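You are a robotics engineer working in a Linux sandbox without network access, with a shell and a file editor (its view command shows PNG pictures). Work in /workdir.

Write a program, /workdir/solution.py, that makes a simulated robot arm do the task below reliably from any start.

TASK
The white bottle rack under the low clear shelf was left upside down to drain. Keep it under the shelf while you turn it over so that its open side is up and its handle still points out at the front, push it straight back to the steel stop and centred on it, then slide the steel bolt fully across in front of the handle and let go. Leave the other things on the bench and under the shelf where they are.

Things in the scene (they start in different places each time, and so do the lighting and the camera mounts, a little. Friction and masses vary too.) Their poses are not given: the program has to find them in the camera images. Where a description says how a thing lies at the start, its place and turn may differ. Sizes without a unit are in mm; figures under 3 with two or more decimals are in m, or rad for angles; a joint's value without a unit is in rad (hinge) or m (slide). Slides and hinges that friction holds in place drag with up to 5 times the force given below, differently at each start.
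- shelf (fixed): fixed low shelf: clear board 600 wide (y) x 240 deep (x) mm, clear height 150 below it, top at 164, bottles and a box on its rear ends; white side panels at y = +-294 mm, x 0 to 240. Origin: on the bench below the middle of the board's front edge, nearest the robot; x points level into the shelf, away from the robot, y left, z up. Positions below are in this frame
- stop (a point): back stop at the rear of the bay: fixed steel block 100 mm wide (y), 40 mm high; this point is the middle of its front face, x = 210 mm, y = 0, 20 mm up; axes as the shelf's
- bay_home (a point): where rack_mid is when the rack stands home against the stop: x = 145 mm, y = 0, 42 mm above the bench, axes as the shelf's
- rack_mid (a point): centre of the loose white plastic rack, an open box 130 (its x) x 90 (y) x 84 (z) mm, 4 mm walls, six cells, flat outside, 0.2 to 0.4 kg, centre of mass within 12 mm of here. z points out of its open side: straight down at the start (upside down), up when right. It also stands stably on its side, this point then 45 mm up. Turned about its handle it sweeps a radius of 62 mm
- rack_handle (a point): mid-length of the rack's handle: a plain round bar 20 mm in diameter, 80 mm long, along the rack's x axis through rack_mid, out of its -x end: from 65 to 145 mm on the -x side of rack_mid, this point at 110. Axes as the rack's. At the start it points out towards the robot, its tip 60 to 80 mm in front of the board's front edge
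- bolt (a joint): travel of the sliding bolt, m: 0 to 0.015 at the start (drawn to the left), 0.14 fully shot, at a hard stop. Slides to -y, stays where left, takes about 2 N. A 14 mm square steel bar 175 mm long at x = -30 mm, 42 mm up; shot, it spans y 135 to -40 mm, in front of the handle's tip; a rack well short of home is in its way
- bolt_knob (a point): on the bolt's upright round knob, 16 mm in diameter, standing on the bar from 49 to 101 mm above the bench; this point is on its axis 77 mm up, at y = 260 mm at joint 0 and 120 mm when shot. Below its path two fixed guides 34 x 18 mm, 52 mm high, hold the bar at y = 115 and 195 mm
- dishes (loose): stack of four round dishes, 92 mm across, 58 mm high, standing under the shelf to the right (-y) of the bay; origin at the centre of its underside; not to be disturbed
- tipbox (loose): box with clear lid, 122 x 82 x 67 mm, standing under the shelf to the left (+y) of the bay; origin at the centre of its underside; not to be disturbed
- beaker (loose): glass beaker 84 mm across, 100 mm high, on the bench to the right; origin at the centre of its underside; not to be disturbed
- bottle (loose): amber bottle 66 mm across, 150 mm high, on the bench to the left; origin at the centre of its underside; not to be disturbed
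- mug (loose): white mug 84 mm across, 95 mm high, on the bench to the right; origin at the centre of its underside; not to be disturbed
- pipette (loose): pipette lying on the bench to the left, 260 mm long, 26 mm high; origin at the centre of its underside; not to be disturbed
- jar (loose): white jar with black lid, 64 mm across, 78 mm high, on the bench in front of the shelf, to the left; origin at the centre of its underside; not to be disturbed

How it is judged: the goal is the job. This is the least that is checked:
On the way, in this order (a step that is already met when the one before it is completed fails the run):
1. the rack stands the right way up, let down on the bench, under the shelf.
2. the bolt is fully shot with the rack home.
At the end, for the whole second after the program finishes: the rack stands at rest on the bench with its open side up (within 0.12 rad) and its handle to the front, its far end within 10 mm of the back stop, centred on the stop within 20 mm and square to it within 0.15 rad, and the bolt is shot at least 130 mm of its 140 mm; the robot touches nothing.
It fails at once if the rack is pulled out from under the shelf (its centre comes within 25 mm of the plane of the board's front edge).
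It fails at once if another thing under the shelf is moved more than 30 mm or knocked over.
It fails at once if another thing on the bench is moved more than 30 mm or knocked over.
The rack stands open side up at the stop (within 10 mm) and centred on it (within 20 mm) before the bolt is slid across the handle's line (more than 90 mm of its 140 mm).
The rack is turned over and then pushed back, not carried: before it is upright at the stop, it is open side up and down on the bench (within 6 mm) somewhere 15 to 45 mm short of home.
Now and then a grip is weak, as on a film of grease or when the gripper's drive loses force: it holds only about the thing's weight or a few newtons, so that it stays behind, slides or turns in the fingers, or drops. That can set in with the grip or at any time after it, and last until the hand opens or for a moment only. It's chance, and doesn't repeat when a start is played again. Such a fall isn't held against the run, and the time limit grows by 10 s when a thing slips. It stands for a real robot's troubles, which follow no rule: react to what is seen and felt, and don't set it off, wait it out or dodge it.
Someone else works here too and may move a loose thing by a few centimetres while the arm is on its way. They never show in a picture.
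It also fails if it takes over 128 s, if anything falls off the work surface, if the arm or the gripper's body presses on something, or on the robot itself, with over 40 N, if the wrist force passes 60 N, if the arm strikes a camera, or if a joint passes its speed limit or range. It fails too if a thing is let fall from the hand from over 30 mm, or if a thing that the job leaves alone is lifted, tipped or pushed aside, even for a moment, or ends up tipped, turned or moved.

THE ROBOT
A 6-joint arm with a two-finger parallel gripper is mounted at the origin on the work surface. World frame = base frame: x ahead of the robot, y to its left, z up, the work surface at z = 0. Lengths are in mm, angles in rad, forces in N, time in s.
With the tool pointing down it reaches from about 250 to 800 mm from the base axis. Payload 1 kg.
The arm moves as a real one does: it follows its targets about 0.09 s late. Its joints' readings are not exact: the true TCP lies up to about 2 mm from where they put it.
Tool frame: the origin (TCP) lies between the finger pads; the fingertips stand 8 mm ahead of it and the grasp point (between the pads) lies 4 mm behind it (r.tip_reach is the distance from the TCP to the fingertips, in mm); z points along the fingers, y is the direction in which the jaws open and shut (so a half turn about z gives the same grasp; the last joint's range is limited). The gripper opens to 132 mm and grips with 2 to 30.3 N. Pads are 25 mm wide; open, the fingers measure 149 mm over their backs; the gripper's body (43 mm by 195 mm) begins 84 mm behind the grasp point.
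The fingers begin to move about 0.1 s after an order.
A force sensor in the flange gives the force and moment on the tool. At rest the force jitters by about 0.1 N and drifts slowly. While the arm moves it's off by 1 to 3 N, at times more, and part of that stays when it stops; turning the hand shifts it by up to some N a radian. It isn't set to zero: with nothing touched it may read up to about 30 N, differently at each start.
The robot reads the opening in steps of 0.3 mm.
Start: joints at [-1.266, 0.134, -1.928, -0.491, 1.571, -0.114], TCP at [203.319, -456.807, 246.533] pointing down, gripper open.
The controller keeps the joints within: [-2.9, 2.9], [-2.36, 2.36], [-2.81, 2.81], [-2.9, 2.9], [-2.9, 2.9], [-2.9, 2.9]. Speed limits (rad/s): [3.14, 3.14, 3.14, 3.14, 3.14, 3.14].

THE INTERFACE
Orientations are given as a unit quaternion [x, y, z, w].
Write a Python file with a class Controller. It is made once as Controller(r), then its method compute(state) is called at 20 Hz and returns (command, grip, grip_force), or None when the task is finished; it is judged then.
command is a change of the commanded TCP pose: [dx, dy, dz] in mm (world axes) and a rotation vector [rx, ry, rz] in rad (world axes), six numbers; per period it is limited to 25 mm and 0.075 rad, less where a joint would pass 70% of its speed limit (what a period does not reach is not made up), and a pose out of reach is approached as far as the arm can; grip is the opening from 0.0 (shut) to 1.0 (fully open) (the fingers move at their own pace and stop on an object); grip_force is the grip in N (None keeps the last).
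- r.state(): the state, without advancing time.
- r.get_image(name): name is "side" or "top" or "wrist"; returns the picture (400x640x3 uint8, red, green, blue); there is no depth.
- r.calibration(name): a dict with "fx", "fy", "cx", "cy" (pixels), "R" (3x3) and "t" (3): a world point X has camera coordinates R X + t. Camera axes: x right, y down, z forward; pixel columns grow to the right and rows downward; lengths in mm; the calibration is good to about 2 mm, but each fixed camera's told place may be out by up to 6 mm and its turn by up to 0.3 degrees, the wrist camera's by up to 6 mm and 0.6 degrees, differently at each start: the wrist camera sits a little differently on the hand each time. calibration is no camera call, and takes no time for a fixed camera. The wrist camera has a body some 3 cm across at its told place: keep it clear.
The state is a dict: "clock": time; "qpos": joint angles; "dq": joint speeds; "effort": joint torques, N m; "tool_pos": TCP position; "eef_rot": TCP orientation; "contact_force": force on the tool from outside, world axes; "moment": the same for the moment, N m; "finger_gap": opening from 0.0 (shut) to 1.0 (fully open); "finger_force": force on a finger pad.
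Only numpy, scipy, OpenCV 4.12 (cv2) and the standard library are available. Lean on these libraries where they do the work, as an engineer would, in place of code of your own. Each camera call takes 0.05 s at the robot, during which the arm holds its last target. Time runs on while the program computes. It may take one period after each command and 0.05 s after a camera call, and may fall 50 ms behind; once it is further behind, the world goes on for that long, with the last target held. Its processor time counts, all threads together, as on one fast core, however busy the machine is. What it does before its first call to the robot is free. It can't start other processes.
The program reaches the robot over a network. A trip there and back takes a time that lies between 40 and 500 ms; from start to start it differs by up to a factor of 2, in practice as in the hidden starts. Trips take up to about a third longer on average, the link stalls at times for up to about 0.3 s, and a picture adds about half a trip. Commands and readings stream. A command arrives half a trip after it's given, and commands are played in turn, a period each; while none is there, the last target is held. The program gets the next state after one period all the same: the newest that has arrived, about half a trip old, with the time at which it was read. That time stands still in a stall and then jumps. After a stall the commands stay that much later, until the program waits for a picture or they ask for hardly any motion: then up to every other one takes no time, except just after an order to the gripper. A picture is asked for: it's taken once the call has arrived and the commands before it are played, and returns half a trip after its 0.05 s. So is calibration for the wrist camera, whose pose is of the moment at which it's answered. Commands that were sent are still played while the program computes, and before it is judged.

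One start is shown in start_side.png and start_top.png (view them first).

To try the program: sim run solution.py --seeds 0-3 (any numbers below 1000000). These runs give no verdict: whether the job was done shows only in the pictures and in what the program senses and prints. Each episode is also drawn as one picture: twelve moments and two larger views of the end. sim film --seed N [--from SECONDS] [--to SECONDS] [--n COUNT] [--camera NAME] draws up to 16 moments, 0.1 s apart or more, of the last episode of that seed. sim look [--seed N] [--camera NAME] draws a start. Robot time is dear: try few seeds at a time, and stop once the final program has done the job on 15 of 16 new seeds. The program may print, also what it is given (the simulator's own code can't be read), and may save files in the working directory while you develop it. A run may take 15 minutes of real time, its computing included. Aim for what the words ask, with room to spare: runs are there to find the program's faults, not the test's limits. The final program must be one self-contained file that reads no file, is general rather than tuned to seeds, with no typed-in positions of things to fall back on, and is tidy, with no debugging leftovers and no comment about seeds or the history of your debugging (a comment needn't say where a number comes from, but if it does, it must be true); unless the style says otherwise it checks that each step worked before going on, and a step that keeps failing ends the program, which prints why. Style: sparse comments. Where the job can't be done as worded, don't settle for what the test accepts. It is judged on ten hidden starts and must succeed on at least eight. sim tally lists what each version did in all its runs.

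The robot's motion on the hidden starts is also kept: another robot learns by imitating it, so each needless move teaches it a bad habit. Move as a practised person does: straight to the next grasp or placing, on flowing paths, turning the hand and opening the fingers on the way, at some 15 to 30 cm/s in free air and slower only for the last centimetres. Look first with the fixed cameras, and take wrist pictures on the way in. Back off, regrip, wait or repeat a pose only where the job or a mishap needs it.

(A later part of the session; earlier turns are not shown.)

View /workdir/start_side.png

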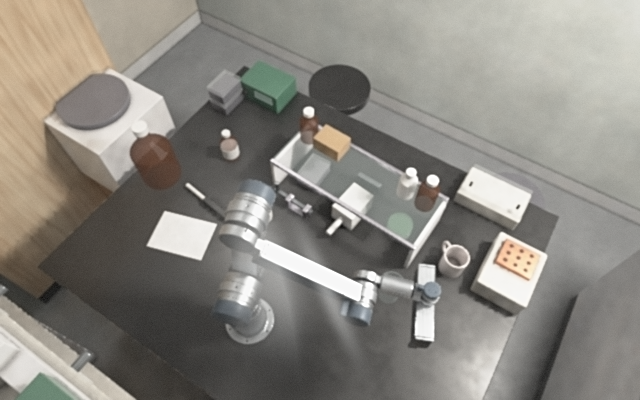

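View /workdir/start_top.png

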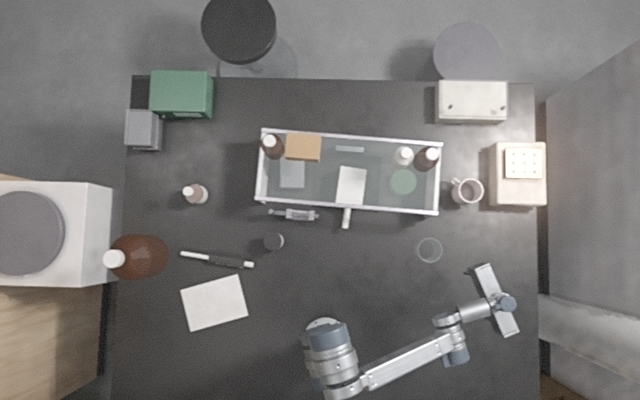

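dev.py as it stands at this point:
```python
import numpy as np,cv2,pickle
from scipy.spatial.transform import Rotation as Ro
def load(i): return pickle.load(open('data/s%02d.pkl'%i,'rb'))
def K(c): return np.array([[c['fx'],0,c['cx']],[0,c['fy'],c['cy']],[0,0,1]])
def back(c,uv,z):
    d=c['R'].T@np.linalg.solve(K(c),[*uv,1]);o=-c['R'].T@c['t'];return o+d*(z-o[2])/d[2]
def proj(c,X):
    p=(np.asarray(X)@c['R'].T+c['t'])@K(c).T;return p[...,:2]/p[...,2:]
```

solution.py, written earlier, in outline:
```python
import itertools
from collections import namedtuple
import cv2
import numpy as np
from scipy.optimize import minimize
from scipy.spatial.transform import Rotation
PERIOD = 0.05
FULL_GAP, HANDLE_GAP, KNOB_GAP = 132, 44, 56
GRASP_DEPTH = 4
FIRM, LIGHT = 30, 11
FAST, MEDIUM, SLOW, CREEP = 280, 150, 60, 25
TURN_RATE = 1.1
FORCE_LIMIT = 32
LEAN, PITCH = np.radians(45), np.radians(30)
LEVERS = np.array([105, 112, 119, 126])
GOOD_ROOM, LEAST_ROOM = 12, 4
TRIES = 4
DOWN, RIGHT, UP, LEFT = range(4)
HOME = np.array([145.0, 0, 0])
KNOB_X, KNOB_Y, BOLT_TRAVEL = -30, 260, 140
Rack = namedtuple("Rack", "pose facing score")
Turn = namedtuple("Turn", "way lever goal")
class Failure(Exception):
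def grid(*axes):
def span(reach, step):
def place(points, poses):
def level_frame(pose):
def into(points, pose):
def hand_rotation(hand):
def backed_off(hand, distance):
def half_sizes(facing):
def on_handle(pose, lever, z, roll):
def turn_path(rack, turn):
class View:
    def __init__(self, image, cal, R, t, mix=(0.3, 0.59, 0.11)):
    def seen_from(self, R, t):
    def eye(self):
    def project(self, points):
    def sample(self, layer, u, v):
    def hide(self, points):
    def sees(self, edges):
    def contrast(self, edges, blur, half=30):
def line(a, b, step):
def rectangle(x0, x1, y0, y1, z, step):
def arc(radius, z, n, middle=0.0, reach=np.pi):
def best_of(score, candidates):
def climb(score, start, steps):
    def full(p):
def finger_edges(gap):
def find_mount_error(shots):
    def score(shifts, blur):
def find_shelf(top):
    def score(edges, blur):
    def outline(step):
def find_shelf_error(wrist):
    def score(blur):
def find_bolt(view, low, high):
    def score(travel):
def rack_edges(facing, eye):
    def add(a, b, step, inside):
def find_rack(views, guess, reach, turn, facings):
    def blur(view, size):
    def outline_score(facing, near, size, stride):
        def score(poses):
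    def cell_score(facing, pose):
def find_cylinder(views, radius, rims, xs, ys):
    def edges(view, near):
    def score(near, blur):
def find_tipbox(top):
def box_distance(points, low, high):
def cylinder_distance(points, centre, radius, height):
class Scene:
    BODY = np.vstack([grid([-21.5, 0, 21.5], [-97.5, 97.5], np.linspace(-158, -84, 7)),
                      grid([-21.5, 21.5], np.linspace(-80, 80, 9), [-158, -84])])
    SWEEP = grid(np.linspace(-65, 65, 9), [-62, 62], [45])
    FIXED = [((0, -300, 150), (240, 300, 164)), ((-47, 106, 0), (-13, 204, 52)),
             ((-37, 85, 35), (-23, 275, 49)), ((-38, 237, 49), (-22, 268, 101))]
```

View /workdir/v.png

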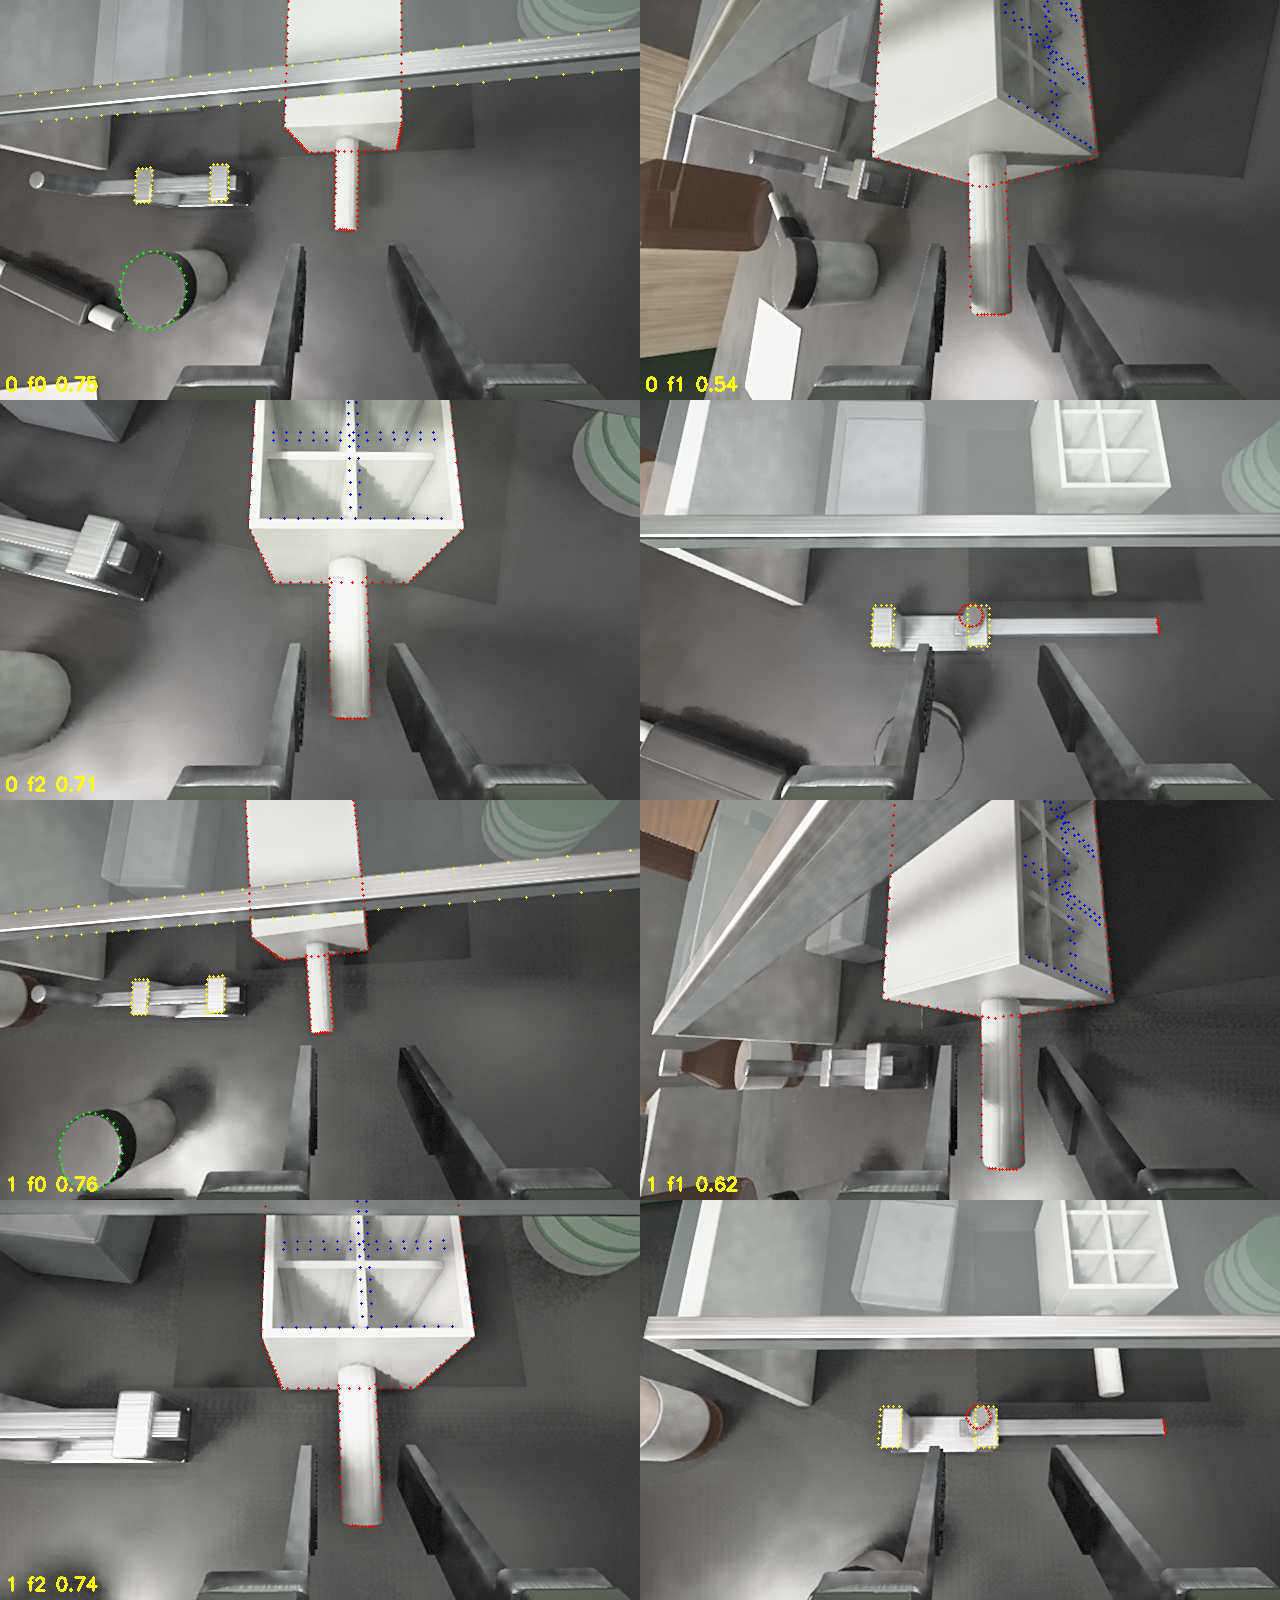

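```bash
cd /workdir; mkdir -p looks; for s in $(seq 100 139); do f=$(sim look --seed $s --camera top | awk '{print $2}'); mv $f looks/$s.png; done
cat > t5.py <<'E'
from dev import *
from solution import *
np.set_printoptions(precision=2,suppress=True,linewidth=200)
c=load(0)['top'][1]
for i in range(10): k=load(i)['top'][1];print((-k['R'].T@k['t']).round(),back(k,(320,200),0).round())
ims=[]
for i in range(100,140):
    im=cv2.imread('looks/%d.png'%i)[...,::-1].copy();v=View(im,c,c['R'],c['t']);p,s=find_shelf(v)
    top=Controller.without_rail(v.seen_from(*level_frame(p)))
    r=find_rack([top],np.array([90.,0,0]),70,.6,[0])
    jar=find_cylinder([top],32,(78,64,0),(-230,-80),(70,340));b=find_cylinder([top],42,(100,),(-230,-30),(-420,-140));d=find_cylinder([View(im,c,top.R,top.t,(-2,4,-2))],46,(58,),(45,200),(-245,-105));tb=find_tipbox(top)
    print(i,p,round(s,2),r.pose,round(r.score,2),*[np.r_[x[0][:2].round(),x[1]] for x in(jar,b,d,tb)])
    X,Y=np.meshgrid(np.arange(260,-260,-2.4),np.arange(400,-480,-2.4),indexing='ij')
    z=top.sample(im,*top.project(np.dstack([X,Y,X*0+75])))[...,::-1].copy()
    for o,rad in((jar,32),(b,42),(d,46),(tb,5)): cv2.circle(z,(int((400-o[0][1])/2.4),int((260-o[0][0])/2.4)),int(rad/2.4)+3,(0,0,255))
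    ims.append(z)
cv2.imwrite('v.png',np.vstack([np.hstack(ims[i:i+5]) for i in range(0,40,5)]))
E
python3 t5.py
```

View /workdir/v.png

```text
[ 339.    7. 1692.] [486.  19.   0.]
[ 333.   35. 1718.] [490.  20.   0.]
[ 346.   18. 1719.] [464.  43.   0.]
[ 322.   18. 1713.] [481.  36.   0.]
[ 323.    5. 1716.] [486.  39.   0.]
[ 332.   30. 1704.] [474.  22.   0.]
[ 359.    4. 1706.] [487.  14.   0.]
[ 319.    8. 1697.] [482.  42.   0.]
[ 354.   26. 1708.] [481.  11.   0.]
[ 332.   17. 1717.] [493.  26.   0.]
100 [519.43 -82.27  -0.12] 0.7 [82.22  5.58  0.1 ] 0.76 [-186.    271.      0.42] [ -94.   -318.      0.64] [ 136.   -202.      0.52] [133.   196.     0.54]
101 [494.33 -39.95   0.01] 0.71 [69.49 25.11 -0.02] 0.77 [-126.    288.      0.62] [-107.   -327.      0.46] [ 152.   -202.      0.42] [127.   184.     0.56]
102 [482.98  26.05  -0.04] 0.68 [76.51 -2.41  0.03] 0.75 [-126.    206.      0.55] [ -63.  -411.     0.4] [ 152.   -198.      0.39] [139.   192.     0.52]
103 [546.05 -50.86   0.12] 0.76 [ 79.37 -23.62   0.02] 0.78 [-96.   322.     0.53] [ -53.   -422.      0.73] [ 138.  -196.     0.5] [124.   208.     0.61]
104 [504.2  117.39  -0.12] 0.76 [72.01 15.1   0.  ] 0.77 [-158.     69.      0.61] [ -41.   -272.      0.28] [ 134.   -186.      0.53] [138.   202.     0.52]
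105 [501.44 -35.02  -0.02] 0.75 [ 71.62 -18.1    0.  ] 0.74 [-176.   180.     0.5] [-128.   -337.      0.67] [ 131.   -199.      0.47] [ 97.   190.     0.57]
106 [548.16 -57.49   0.01] 0.69 [ 79.28 -21.9   -0.07] 0.77 [-155.   208.     0.5] [-102.  -370.     0.7] [ 117.   -204.      0.52] [146.   186.     0.59]
107 [541.87 -21.99   0.07] 0.72 [ 76.19 -25.78   0.1 ] 0.73 [-131.    233.      0.45] [ -37.   -417.      0.76] [ 110.   -181.      0.54] [105.   182.     0.62]
108 [ 512.48 -104.82   -0.08] 0.76 [ 68.65 -27.86   0.07] 0.75 [-234.    280.      0.39] [-120.   -345.      0.67] [ 122.   -189.      0.46] [125.   188.     0.54]
109 [475.3   71.44  -0.08] 0.76 [ 72.5  -16.18   0.  ] 0.71 [-120.    178.      0.47] [ -51.  -424.     0.3] [ 128.   -177.      0.55] [136.   190.     0.53]
110 [513.05  18.71  -0.  ] 0.72 [70.44 21.63  0.05] 0.74 [-203.    238.      0.52] [-102.   -398.      0.35] [ 104.   -194.      0.53] [104.   196.     0.62]
111 [479.96  15.69   0.06] 0.69 [ 78.27 -23.29   0.12] 0.79 [-94.   294.     0.56] [-144.   -355.      0.54] [ 115.   -199.      0.49] [114.   191.     0.55]
112 [479.02  90.59  -0.16] 0.75 [66.2   0.39 -0.05] 0.77 [-227.    198.      0.46] [ -41.  -253.     0.2] [ 116.   -186.      0.51] [145.   201.     0.51]
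113 [487.16 -23.16   0.03] 0.7 [75.04 28.59 -0.09] 0.71 [-110.    223.      0.58] [ -73.   -362.      0.63] [ 102.   -185.      0.49] [120.   183.     0.58]
114 [530.31 -33.46   0.04] 0.67 [76.65  9.28 -0.01] 0.75 [-202.    201.      0.42] [-155.   -407.      0.72] [ 147.   -205.      0.43] [133.   190.     0.51]
115 [544.2  -57.26   0.11] 0.73 [ 67.33 -25.33  -0.02] 0.78 [-123.    320.      0.44] [ -50.   -407.      0.72] [ 111.   -197.      0.55] [125.   187.     0.54]
116 [472.87 -67.02   0.16] 0.74 [72.59  5.37 -0.  ] 0.73 [-79.   343.     0.26] [ -82.   -300.      0.53] [ 119.   -194.      0.55] [147.   201.     0.48]
117 [ 483.11 -121.19   -0.04] 0.72 [ 72.31 -14.08  -0.04] 0.76 [-107.    288.      0.53] [-111.   -332.      0.61] [ 109.   -191.      0.58] [100.   204.     0.62]
118 [462.79 149.06  -0.06] 0.69 [ 73.8  -27.17   0.1 ] 0.75 [-170.    317.      0.44] [ -41.   -146.      0.17] [ 125.   -184.      0.53] [136.   194.     0.52]
119 [483.59 -44.06  -0.11] 0.75 [ 77.81 -30.04  -0.13] 0.76 [-136.    250.      0.49] [ -73.   -413.      0.64] [ 131.   -180.      0.52] [119.   199.     0.57]
120 [ 508.77 -112.74    0.05] 0.73 [75.22  2.26 -0.04] 0.77 [-125.    289.      0.49] [ -99.   -281.      0.63] [ 153.  -184.     0.4] [122.  186.    0.6]
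121 [479.07  21.8    0.03] 0.74 [71.71 18.3  -0.02] 0.72 [-230.    282.      0.46] [-113.   -396.      0.67] [ 109.   -205.      0.49] [144.   192.     0.49]
122 [523.78   5.98  -0.07] 0.67 [79.9  -0.32 -0.11] 0.72 [-203.    201.      0.34] [ -94.   -405.      0.63] [ 148.  -179.     0.4] [136.   185.     0.47]
123 [481.38 -19.22  -0.1 ] 0.69 [71.28 18.91 -0.05] 0.77 [-206.    180.      0.46] [ -44.   -354.      0.69] [ 144.   -178.      0.48] [143.   185.     0.52]
124 [481.19 -99.74   0.08] 0.78 [70.58  6.53 -0.07] 0.76 [-57.   343.     0.58] [  12.   -400.      0.79] [ 127.   -199.      0.58] [119.   201.     0.58]
125 [548.26 -70.97  -0.08] 0.69 [69.59 16.49  0.08] 0.75 [-207.    173.      0.47] [-112.   -356.      0.61] [ 119.   -204.      0.48] [113.   204.     0.54]
126 [501.36  76.89   0.15] 0.72 [ 72.28 -22.98   0.1 ] 0.76 [-135.   175.     0.5] [-138.   -413.      0.63] [ 129.   -202.      0.53] [ 99.   193.     0.57]
127 [478.7  -30.18   0.11] 0.74 [71.37  4.63  0.06] 0.74 [-104.    278.      0.53] [-137.   -301.      0.62] [ 112.   -203.      0.56] [145.  192.    0.5]
128 [522.02 -40.41  -0.03] 0.76 [71.02  5.19  0.07] 0.77 [-165.    279.      0.45] [ -98.   -408.      0.67] [ 129.   -194.      0.49] [144.   197.     0.52]
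129 [465.71 -61.48   0.14] 0.72 [80.39 16.27 -0.03] 0.79 [-130.    218.      0.52] [ -70.  -375.     0.8] [ 150.  -198.     0.4] [110.   196.     0.64]
130 [ 442.49 -118.05   -0.05] 0.66 [78.18 -2.63 -0.01] 0.79 [-126.    254.      0.52] [ -53.   -391.      0.79] [ 135.   -203.      0.46] [134.   184.     0.59]
131 [552.57  -3.56  -0.12] 0.69 [71.69 28.    0.01] 0.76 [-219.    200.      0.58] [ -53.   -412.      0.31] [ 133.   -182.      0.52] [138.   187.     0.46]
132 [466.31  77.57   0.13] 0.77 [75.66  8.91  0.12] 0.77 [-127.    100.      0.48] [-125.   -418.      0.29] [ 148.   -198.      0.44] [120.  207.    0.6]
133 [456.68  38.07  -0.1 ] 0.64 [76.17 -8.16 -0.1 ] 0.77 [-193.    233.      0.43] [ -25.   -423.      0.67] [ 107.   -196.      0.54] [117.   202.     0.56]
134 [468.18  38.4    0.09] 0.75 [72.03 16.37  0.04] 0.73 [-109.    153.      0.55] [ -62.   -435.      0.62] [ 112.  -196.     0.5] [117.   190.     0.49]
135 [519.44  -4.89   0.15] 0.72 [ 69.74 -18.08  -0.01] 0.76 [-103.    169.      0.44] [-149.   -363.      0.72] [ 146.   -187.      0.44] [106.   205.     0.59]
136 [479.59  19.67  -0.04] 0.75 [83.97  0.8  -0.08] 0.78 [-224.   326.     0.5] [ -27.   -424.      0.56] [ 113.   -184.      0.62] [114.   196.     0.64]
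137 [532.18 -43.99   0.05] 0.73 [74.54 -1.67 -0.04] 0.74 [-207.    334.      0.47] [-116.   -350.      0.62] [ 102.   -190.      0.54] [139.   190.     0.47]
138 [523.42  21.58   0.14] 0.67 [80.14  5.07 -0.1 ] 0.71 [-224.    314.      0.39] [-212.   -318.      0.63] [ 104.  -186.     0.5] [100.   191.     0.55]
139 [474.25 -66.4   -0.16] 0.73 [ 80.26 -24.48  -0.07] 0.79 [-133.    220.      0.55] [ -74.   -269.      0.69] [ 148.  -183.     0.4] [ 98.   206.     0.56]
```

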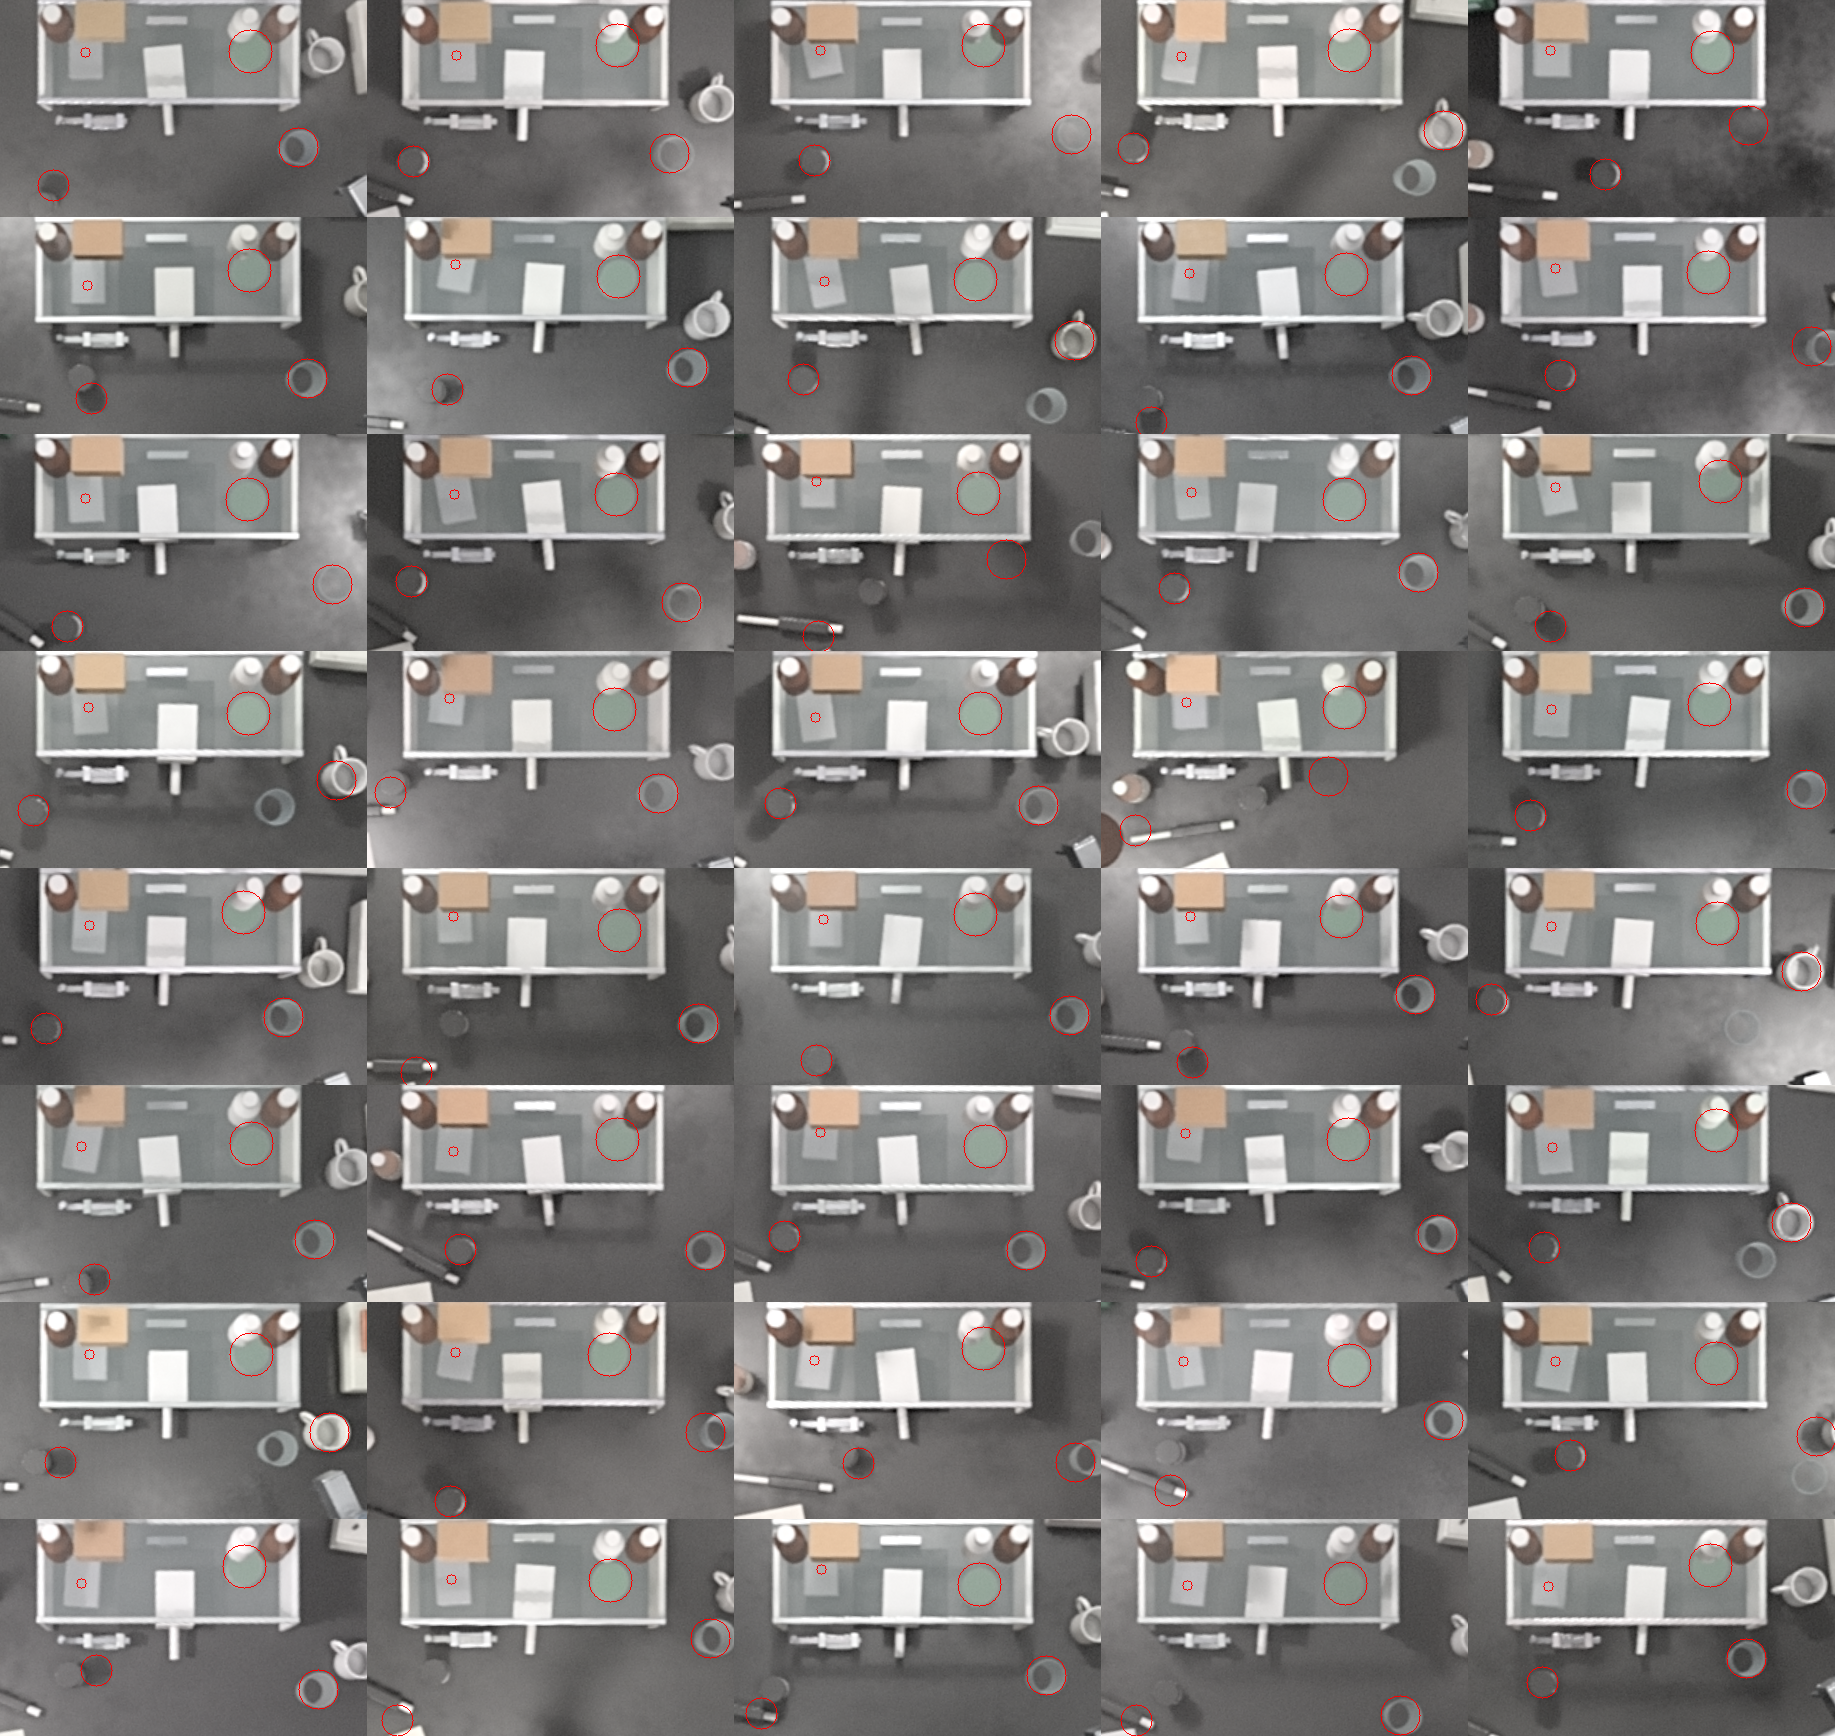

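```bash
cd /workdir; cat > ik.py <<'E'
from solution import *
def ik(hand,shelf):
    c=Controller.__new__(Controller);c.shelf=np.array(shelf,float);p,R=c.tool_pose(np.array(hand,float));z=R.as_matrix()[:,2]
    W=p-207.6*z;q1=np.arctan2(W[1],W[0])-np.arcsin(56.8/np.hypot(*W[:2]));a=np.array([-np.sin(q1),np.cos(q1),0]);rad=np.array([np.cos(q1),np.sin(q1),0])
    z4=np.cross(z,a);z4/=np.linalg.norm(z4);th=np.arctan2(z4@rad,z4[2]);J=W-156.2*z4;r,h=J@rad,J[2]-250.8
    e=np.arccos((r*r+h*h-362.9**2-331.3**2)/(2*362.9*331.3));q2=np.arctan2(r,h)-np.arctan2(331.3*np.sin(e),362.9+331.3*np.cos(e))
    return np.array([q1,q2,-e,th-q2-e,r,J[2]])
if __name__=='__main__':
  np.set_printoptions(precision=2,suppress=True,linewidth=200)
  print(ik([-37,0,45,0,.785,PITCH],[472,47,-.139]))
  for sh in[(450,-130,-.16),(450,-130,.16),(450,0,.16),(450,0,-.16),(450,130,.16),(450,130,-.16),(480,80,.16)]:
    print(sh)
    for p in(30,25,20):
      P=np.radians(p);gx={30:-38,25:-50,20:-62}[p]
      print('  p',p,'right',ik([gx,0,42,0,.785,P],sh)[2:],'yawed',ik([gx,0,42,.12,.785,P],sh)[2:],'top',ik([gx,-20,70,0,0.2,P],sh)[2:],'pre',ik(backed_off(np.array([gx,0,42,0,.785,P]),45),sh)[2:],'push',ik([-58,0,42,0,0,P],sh)[2:])
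    print('  look',ik(backed_off(np.array([-45,0,42,0,.2,.4]),125),sh)[2:],ik(backed_off(np.array([-45,0,42,0,.3,.25]),115),sh)[2:],'end',ik([-70,118,151,0,0,PITCH],sh)[2:])
E
python3 ik.py
```

```text
[ -0.36   1.2   -2.43  -2.59 182.37  91.11]
(450, -130, -0.16)
  p 30 right [ -2.47  -1.79 211.79 162.06] yawed [ -2.44  -1.49 232.27 185.7 ] top [ -2.54  -2.15 195.13 182.17] pre [ -2.53  -1.51 207.81 209.15] push [ -2.57  -2.5  167.62 144.23]
  p 25 right [ -2.48  -1.55 218.7  188.25] yawed [ -2.43  -1.28 241.   208.29] top [ -2.56  -1.99 194.54 202.96] pre [ -2.5   -1.26 220.53 233.47] push [ -2.57  -2.31 177.82 163.85]
  p 20 right [ -2.47  -1.32 227.77 210.58] yawed [ -2.4   -1.09 250.65 227.07] top [ -2.57  -1.81 195.7  222.33] pre [ -2.46  -1.04 234.31 253.67] push [ -2.56  -2.11 189.6  182.52]
  look [ -2.67  -1.47 158.03 299.75] [ -2.49  -1.09 211.54 327.37] end [ -2.69  -2.07 158.8  249.23]
(450, -130, 0.16)
  p 30 right [ -2.31  -0.99 281.45 222.34] yawed [ -2.23  -0.78 307.13 237.45] top [ -2.48  -1.77 224.67 209.52] pre [ -2.27  -0.75 293.77 261.39] push [ -2.56  -2.27 180.75 161.15]
  p 25 right [ -2.27  -0.84 292.84 238.74] yawed [ -2.2   -0.66 316.94 250.62] top [ -2.48  -1.62 226.7  227.9 ] pre [ -2.22  -0.62 307.76 276.15] push [ -2.55  -2.11 190.61 177.69]
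  p 20 right [ -2.24  -0.71 303.78 252.16] yawed [ -2.17  -0.57 326.02 261.52] top [ -2.47  -1.48 229.8  244.36] pre [ -2.18  -0.51 321.03 288.39] push [ -2.53  -1.95 201.65 193.27]
  look [ -2.52  -1.12 201.02 326.11] [ -2.33  -0.83 258.34 349.23] end [ -2.81  -2.07 118.77 257.72]
(450, 0, 0.16)
  p 30 right [ -2.52  -1.7  201.85 175.83] yawed [ -2.47  -1.39 224.28 198.16] top [ -2.59  -2.17 179.21 186.33] pre [ -2.55  -1.38 201.94 222.84] push [ -2.62  -2.57 149.32 146.05]
  p 25 right [ -2.51  -1.45 210.47 200.39] yawed [ -2.45  -1.19 233.88 218.74] top [ -2.61  -2.   179.1  206.92] pre [ -2.52  -1.14 215.69 244.9 ] push [ -2.62  -2.37 159.67 165.32]
  p 20 right [ -2.49  -1.23 220.56 220.89] yawed [ -2.43  -1.01 243.87 235.68] top [ -2.62  -1.82 180.68 225.95] pre [ -2.47  -0.95 229.87 263.05] push [ -2.61  -2.17 171.53 183.65]
  look [ -2.7   -1.42 143.81 304.45] [ -2.52  -1.05 198.84 331.58] end [ -2.76  -2.15 135.16 249.27]
(450, 0, -0.16)
  p 30 right [ -2.52  -2.53 159.51 106.79] yawed [ -2.54  -2.28 169.84 129.38] top [ -2.61  -2.46 163.12 166.79] pre [ -2.66  -2.4  136.91 153.39] push [ -2.6   -2.61 152.48 140.3 ]
  p 25 right [ -2.58  -2.33 157.14 134.24] yawed [ -2.58  -2.05 171.19 156.9 ] top [ -2.65  -2.3  160.53 187.48] pre [ -2.69  -2.11 141.67 182.83] push [ -2.61  -2.41 161.78 160.58]
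  p 20 right [ -2.62  -2.1  158.61 160.61] yawed [ -2.6  -1.8 175.9 181.9] top [ -2.67  -2.11 159.82 207.26] pre [ -2.7   -1.8  150.16 209.42] push [ -2.6   -2.2  172.83 179.95]
  look [ -2.79  -1.77 120.07 281.7 ] [ -2.65  -1.35 162.41 308.26] end [ -2.6   -1.92 188.69 254.9 ]
(450, 130, 0.16)
  p 30 right [ -2.47  -2.4  181.77 109.99] yawed [ -2.48  -2.14 192.8  132.8 ] top [ -2.56  -2.36 183.08 167.94] pre [ -2.6   -2.25 160.91 155.65] push [ -2.56  -2.53 169.86 140.22]
  p 25 right [ -2.53  -2.19 180.04 137.54] yawed [ -2.52  -1.91 194.74 160.22] top [ -2.59  -2.2  180.67 188.7 ] pre [ -2.63  -1.97 166.13 184.94] push [ -2.56  -2.34 179.33 160.51]
  p 20 right [ -2.56  -1.96 182.11 163.82] yawed [ -2.53  -1.68 199.9  184.97] top [ -2.61  -2.02 180.14 208.52] pre [ -2.63  -1.68 174.95 211.32] push [ -2.55  -2.13 190.52 179.9 ]
  look [ -2.73  -1.72 140.45 283.1 ] [ -2.58  -1.31 184.32 309.83] end [ -2.57  -1.92 198.94 253.29]
(450, 130, -0.16)
  p 30 right [ -2.4   -2.87 170.75  63.58] yawed [ -2.42  -2.74 173.93  75.71] top [ -2.56  -2.45 180.94 160.26] pre [ -2.55  -2.93 136.36  98.12] push [ -2.52  -2.38 187.13 147.02]
  p 25 right [ -2.46  -2.77 162.5   82.71] yawed [ -2.48  -2.61 167.35  97.58] top [ -2.59  -2.31 177.26 179.49] pre [ -2.61  -2.79 131.5  121.2 ] push [ -2.53  -2.21 194.9  166.18]
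  p 20 right [ -2.52  -2.65 156.22 102.95] yawed [ -2.54  -2.46 163.36 120.16] top [ -2.62  -2.16 175.22 197.93] pre [ -2.66  -2.61 129.54 145.14] push [ -2.52  -2.03 204.3  184.36]
  look [ -2.74  -1.88 140.09 271.88] [ -2.66  -1.58 164.8  289.91] end [ -2.39  -1.64 257.51 267.06]
(480, 80, 0.16)
  p 30 right [ -2.43  -2.1  211.57 129.53] yawed [ -2.42  -1.82 226.38 153.76] top [ -2.5   -2.21 206.32 173.17] pre [ -2.53  -1.89 197.55 175.75] push [ -2.51  -2.45 186.11 141.04]
  p 25 right [ -2.46  -1.87 213.35 157.56] yawed [ -2.43  -1.59 231.49 180.09] top [ -2.53  -2.05 204.62 194.11] pre [ -2.53  -1.61 206.13 203.99] push [ -2.52  -2.26 195.95 161.2 ]
  p 20 right [ -2.48  -1.63 218.61 183.08] yawed [ -2.43  -1.37 239.02 202.95] top [ -2.54  -1.88 204.78 213.91] pre [ -2.51  -1.36 217.46 228.5 ] push [ -2.51  -2.06 207.49 180.44]
  look [ -2.66  -1.6  165.56 289.4 ] [ -2.49  -1.21 214.21 316.98] end [ -2.58  -1.96 196.35 250.36]
```

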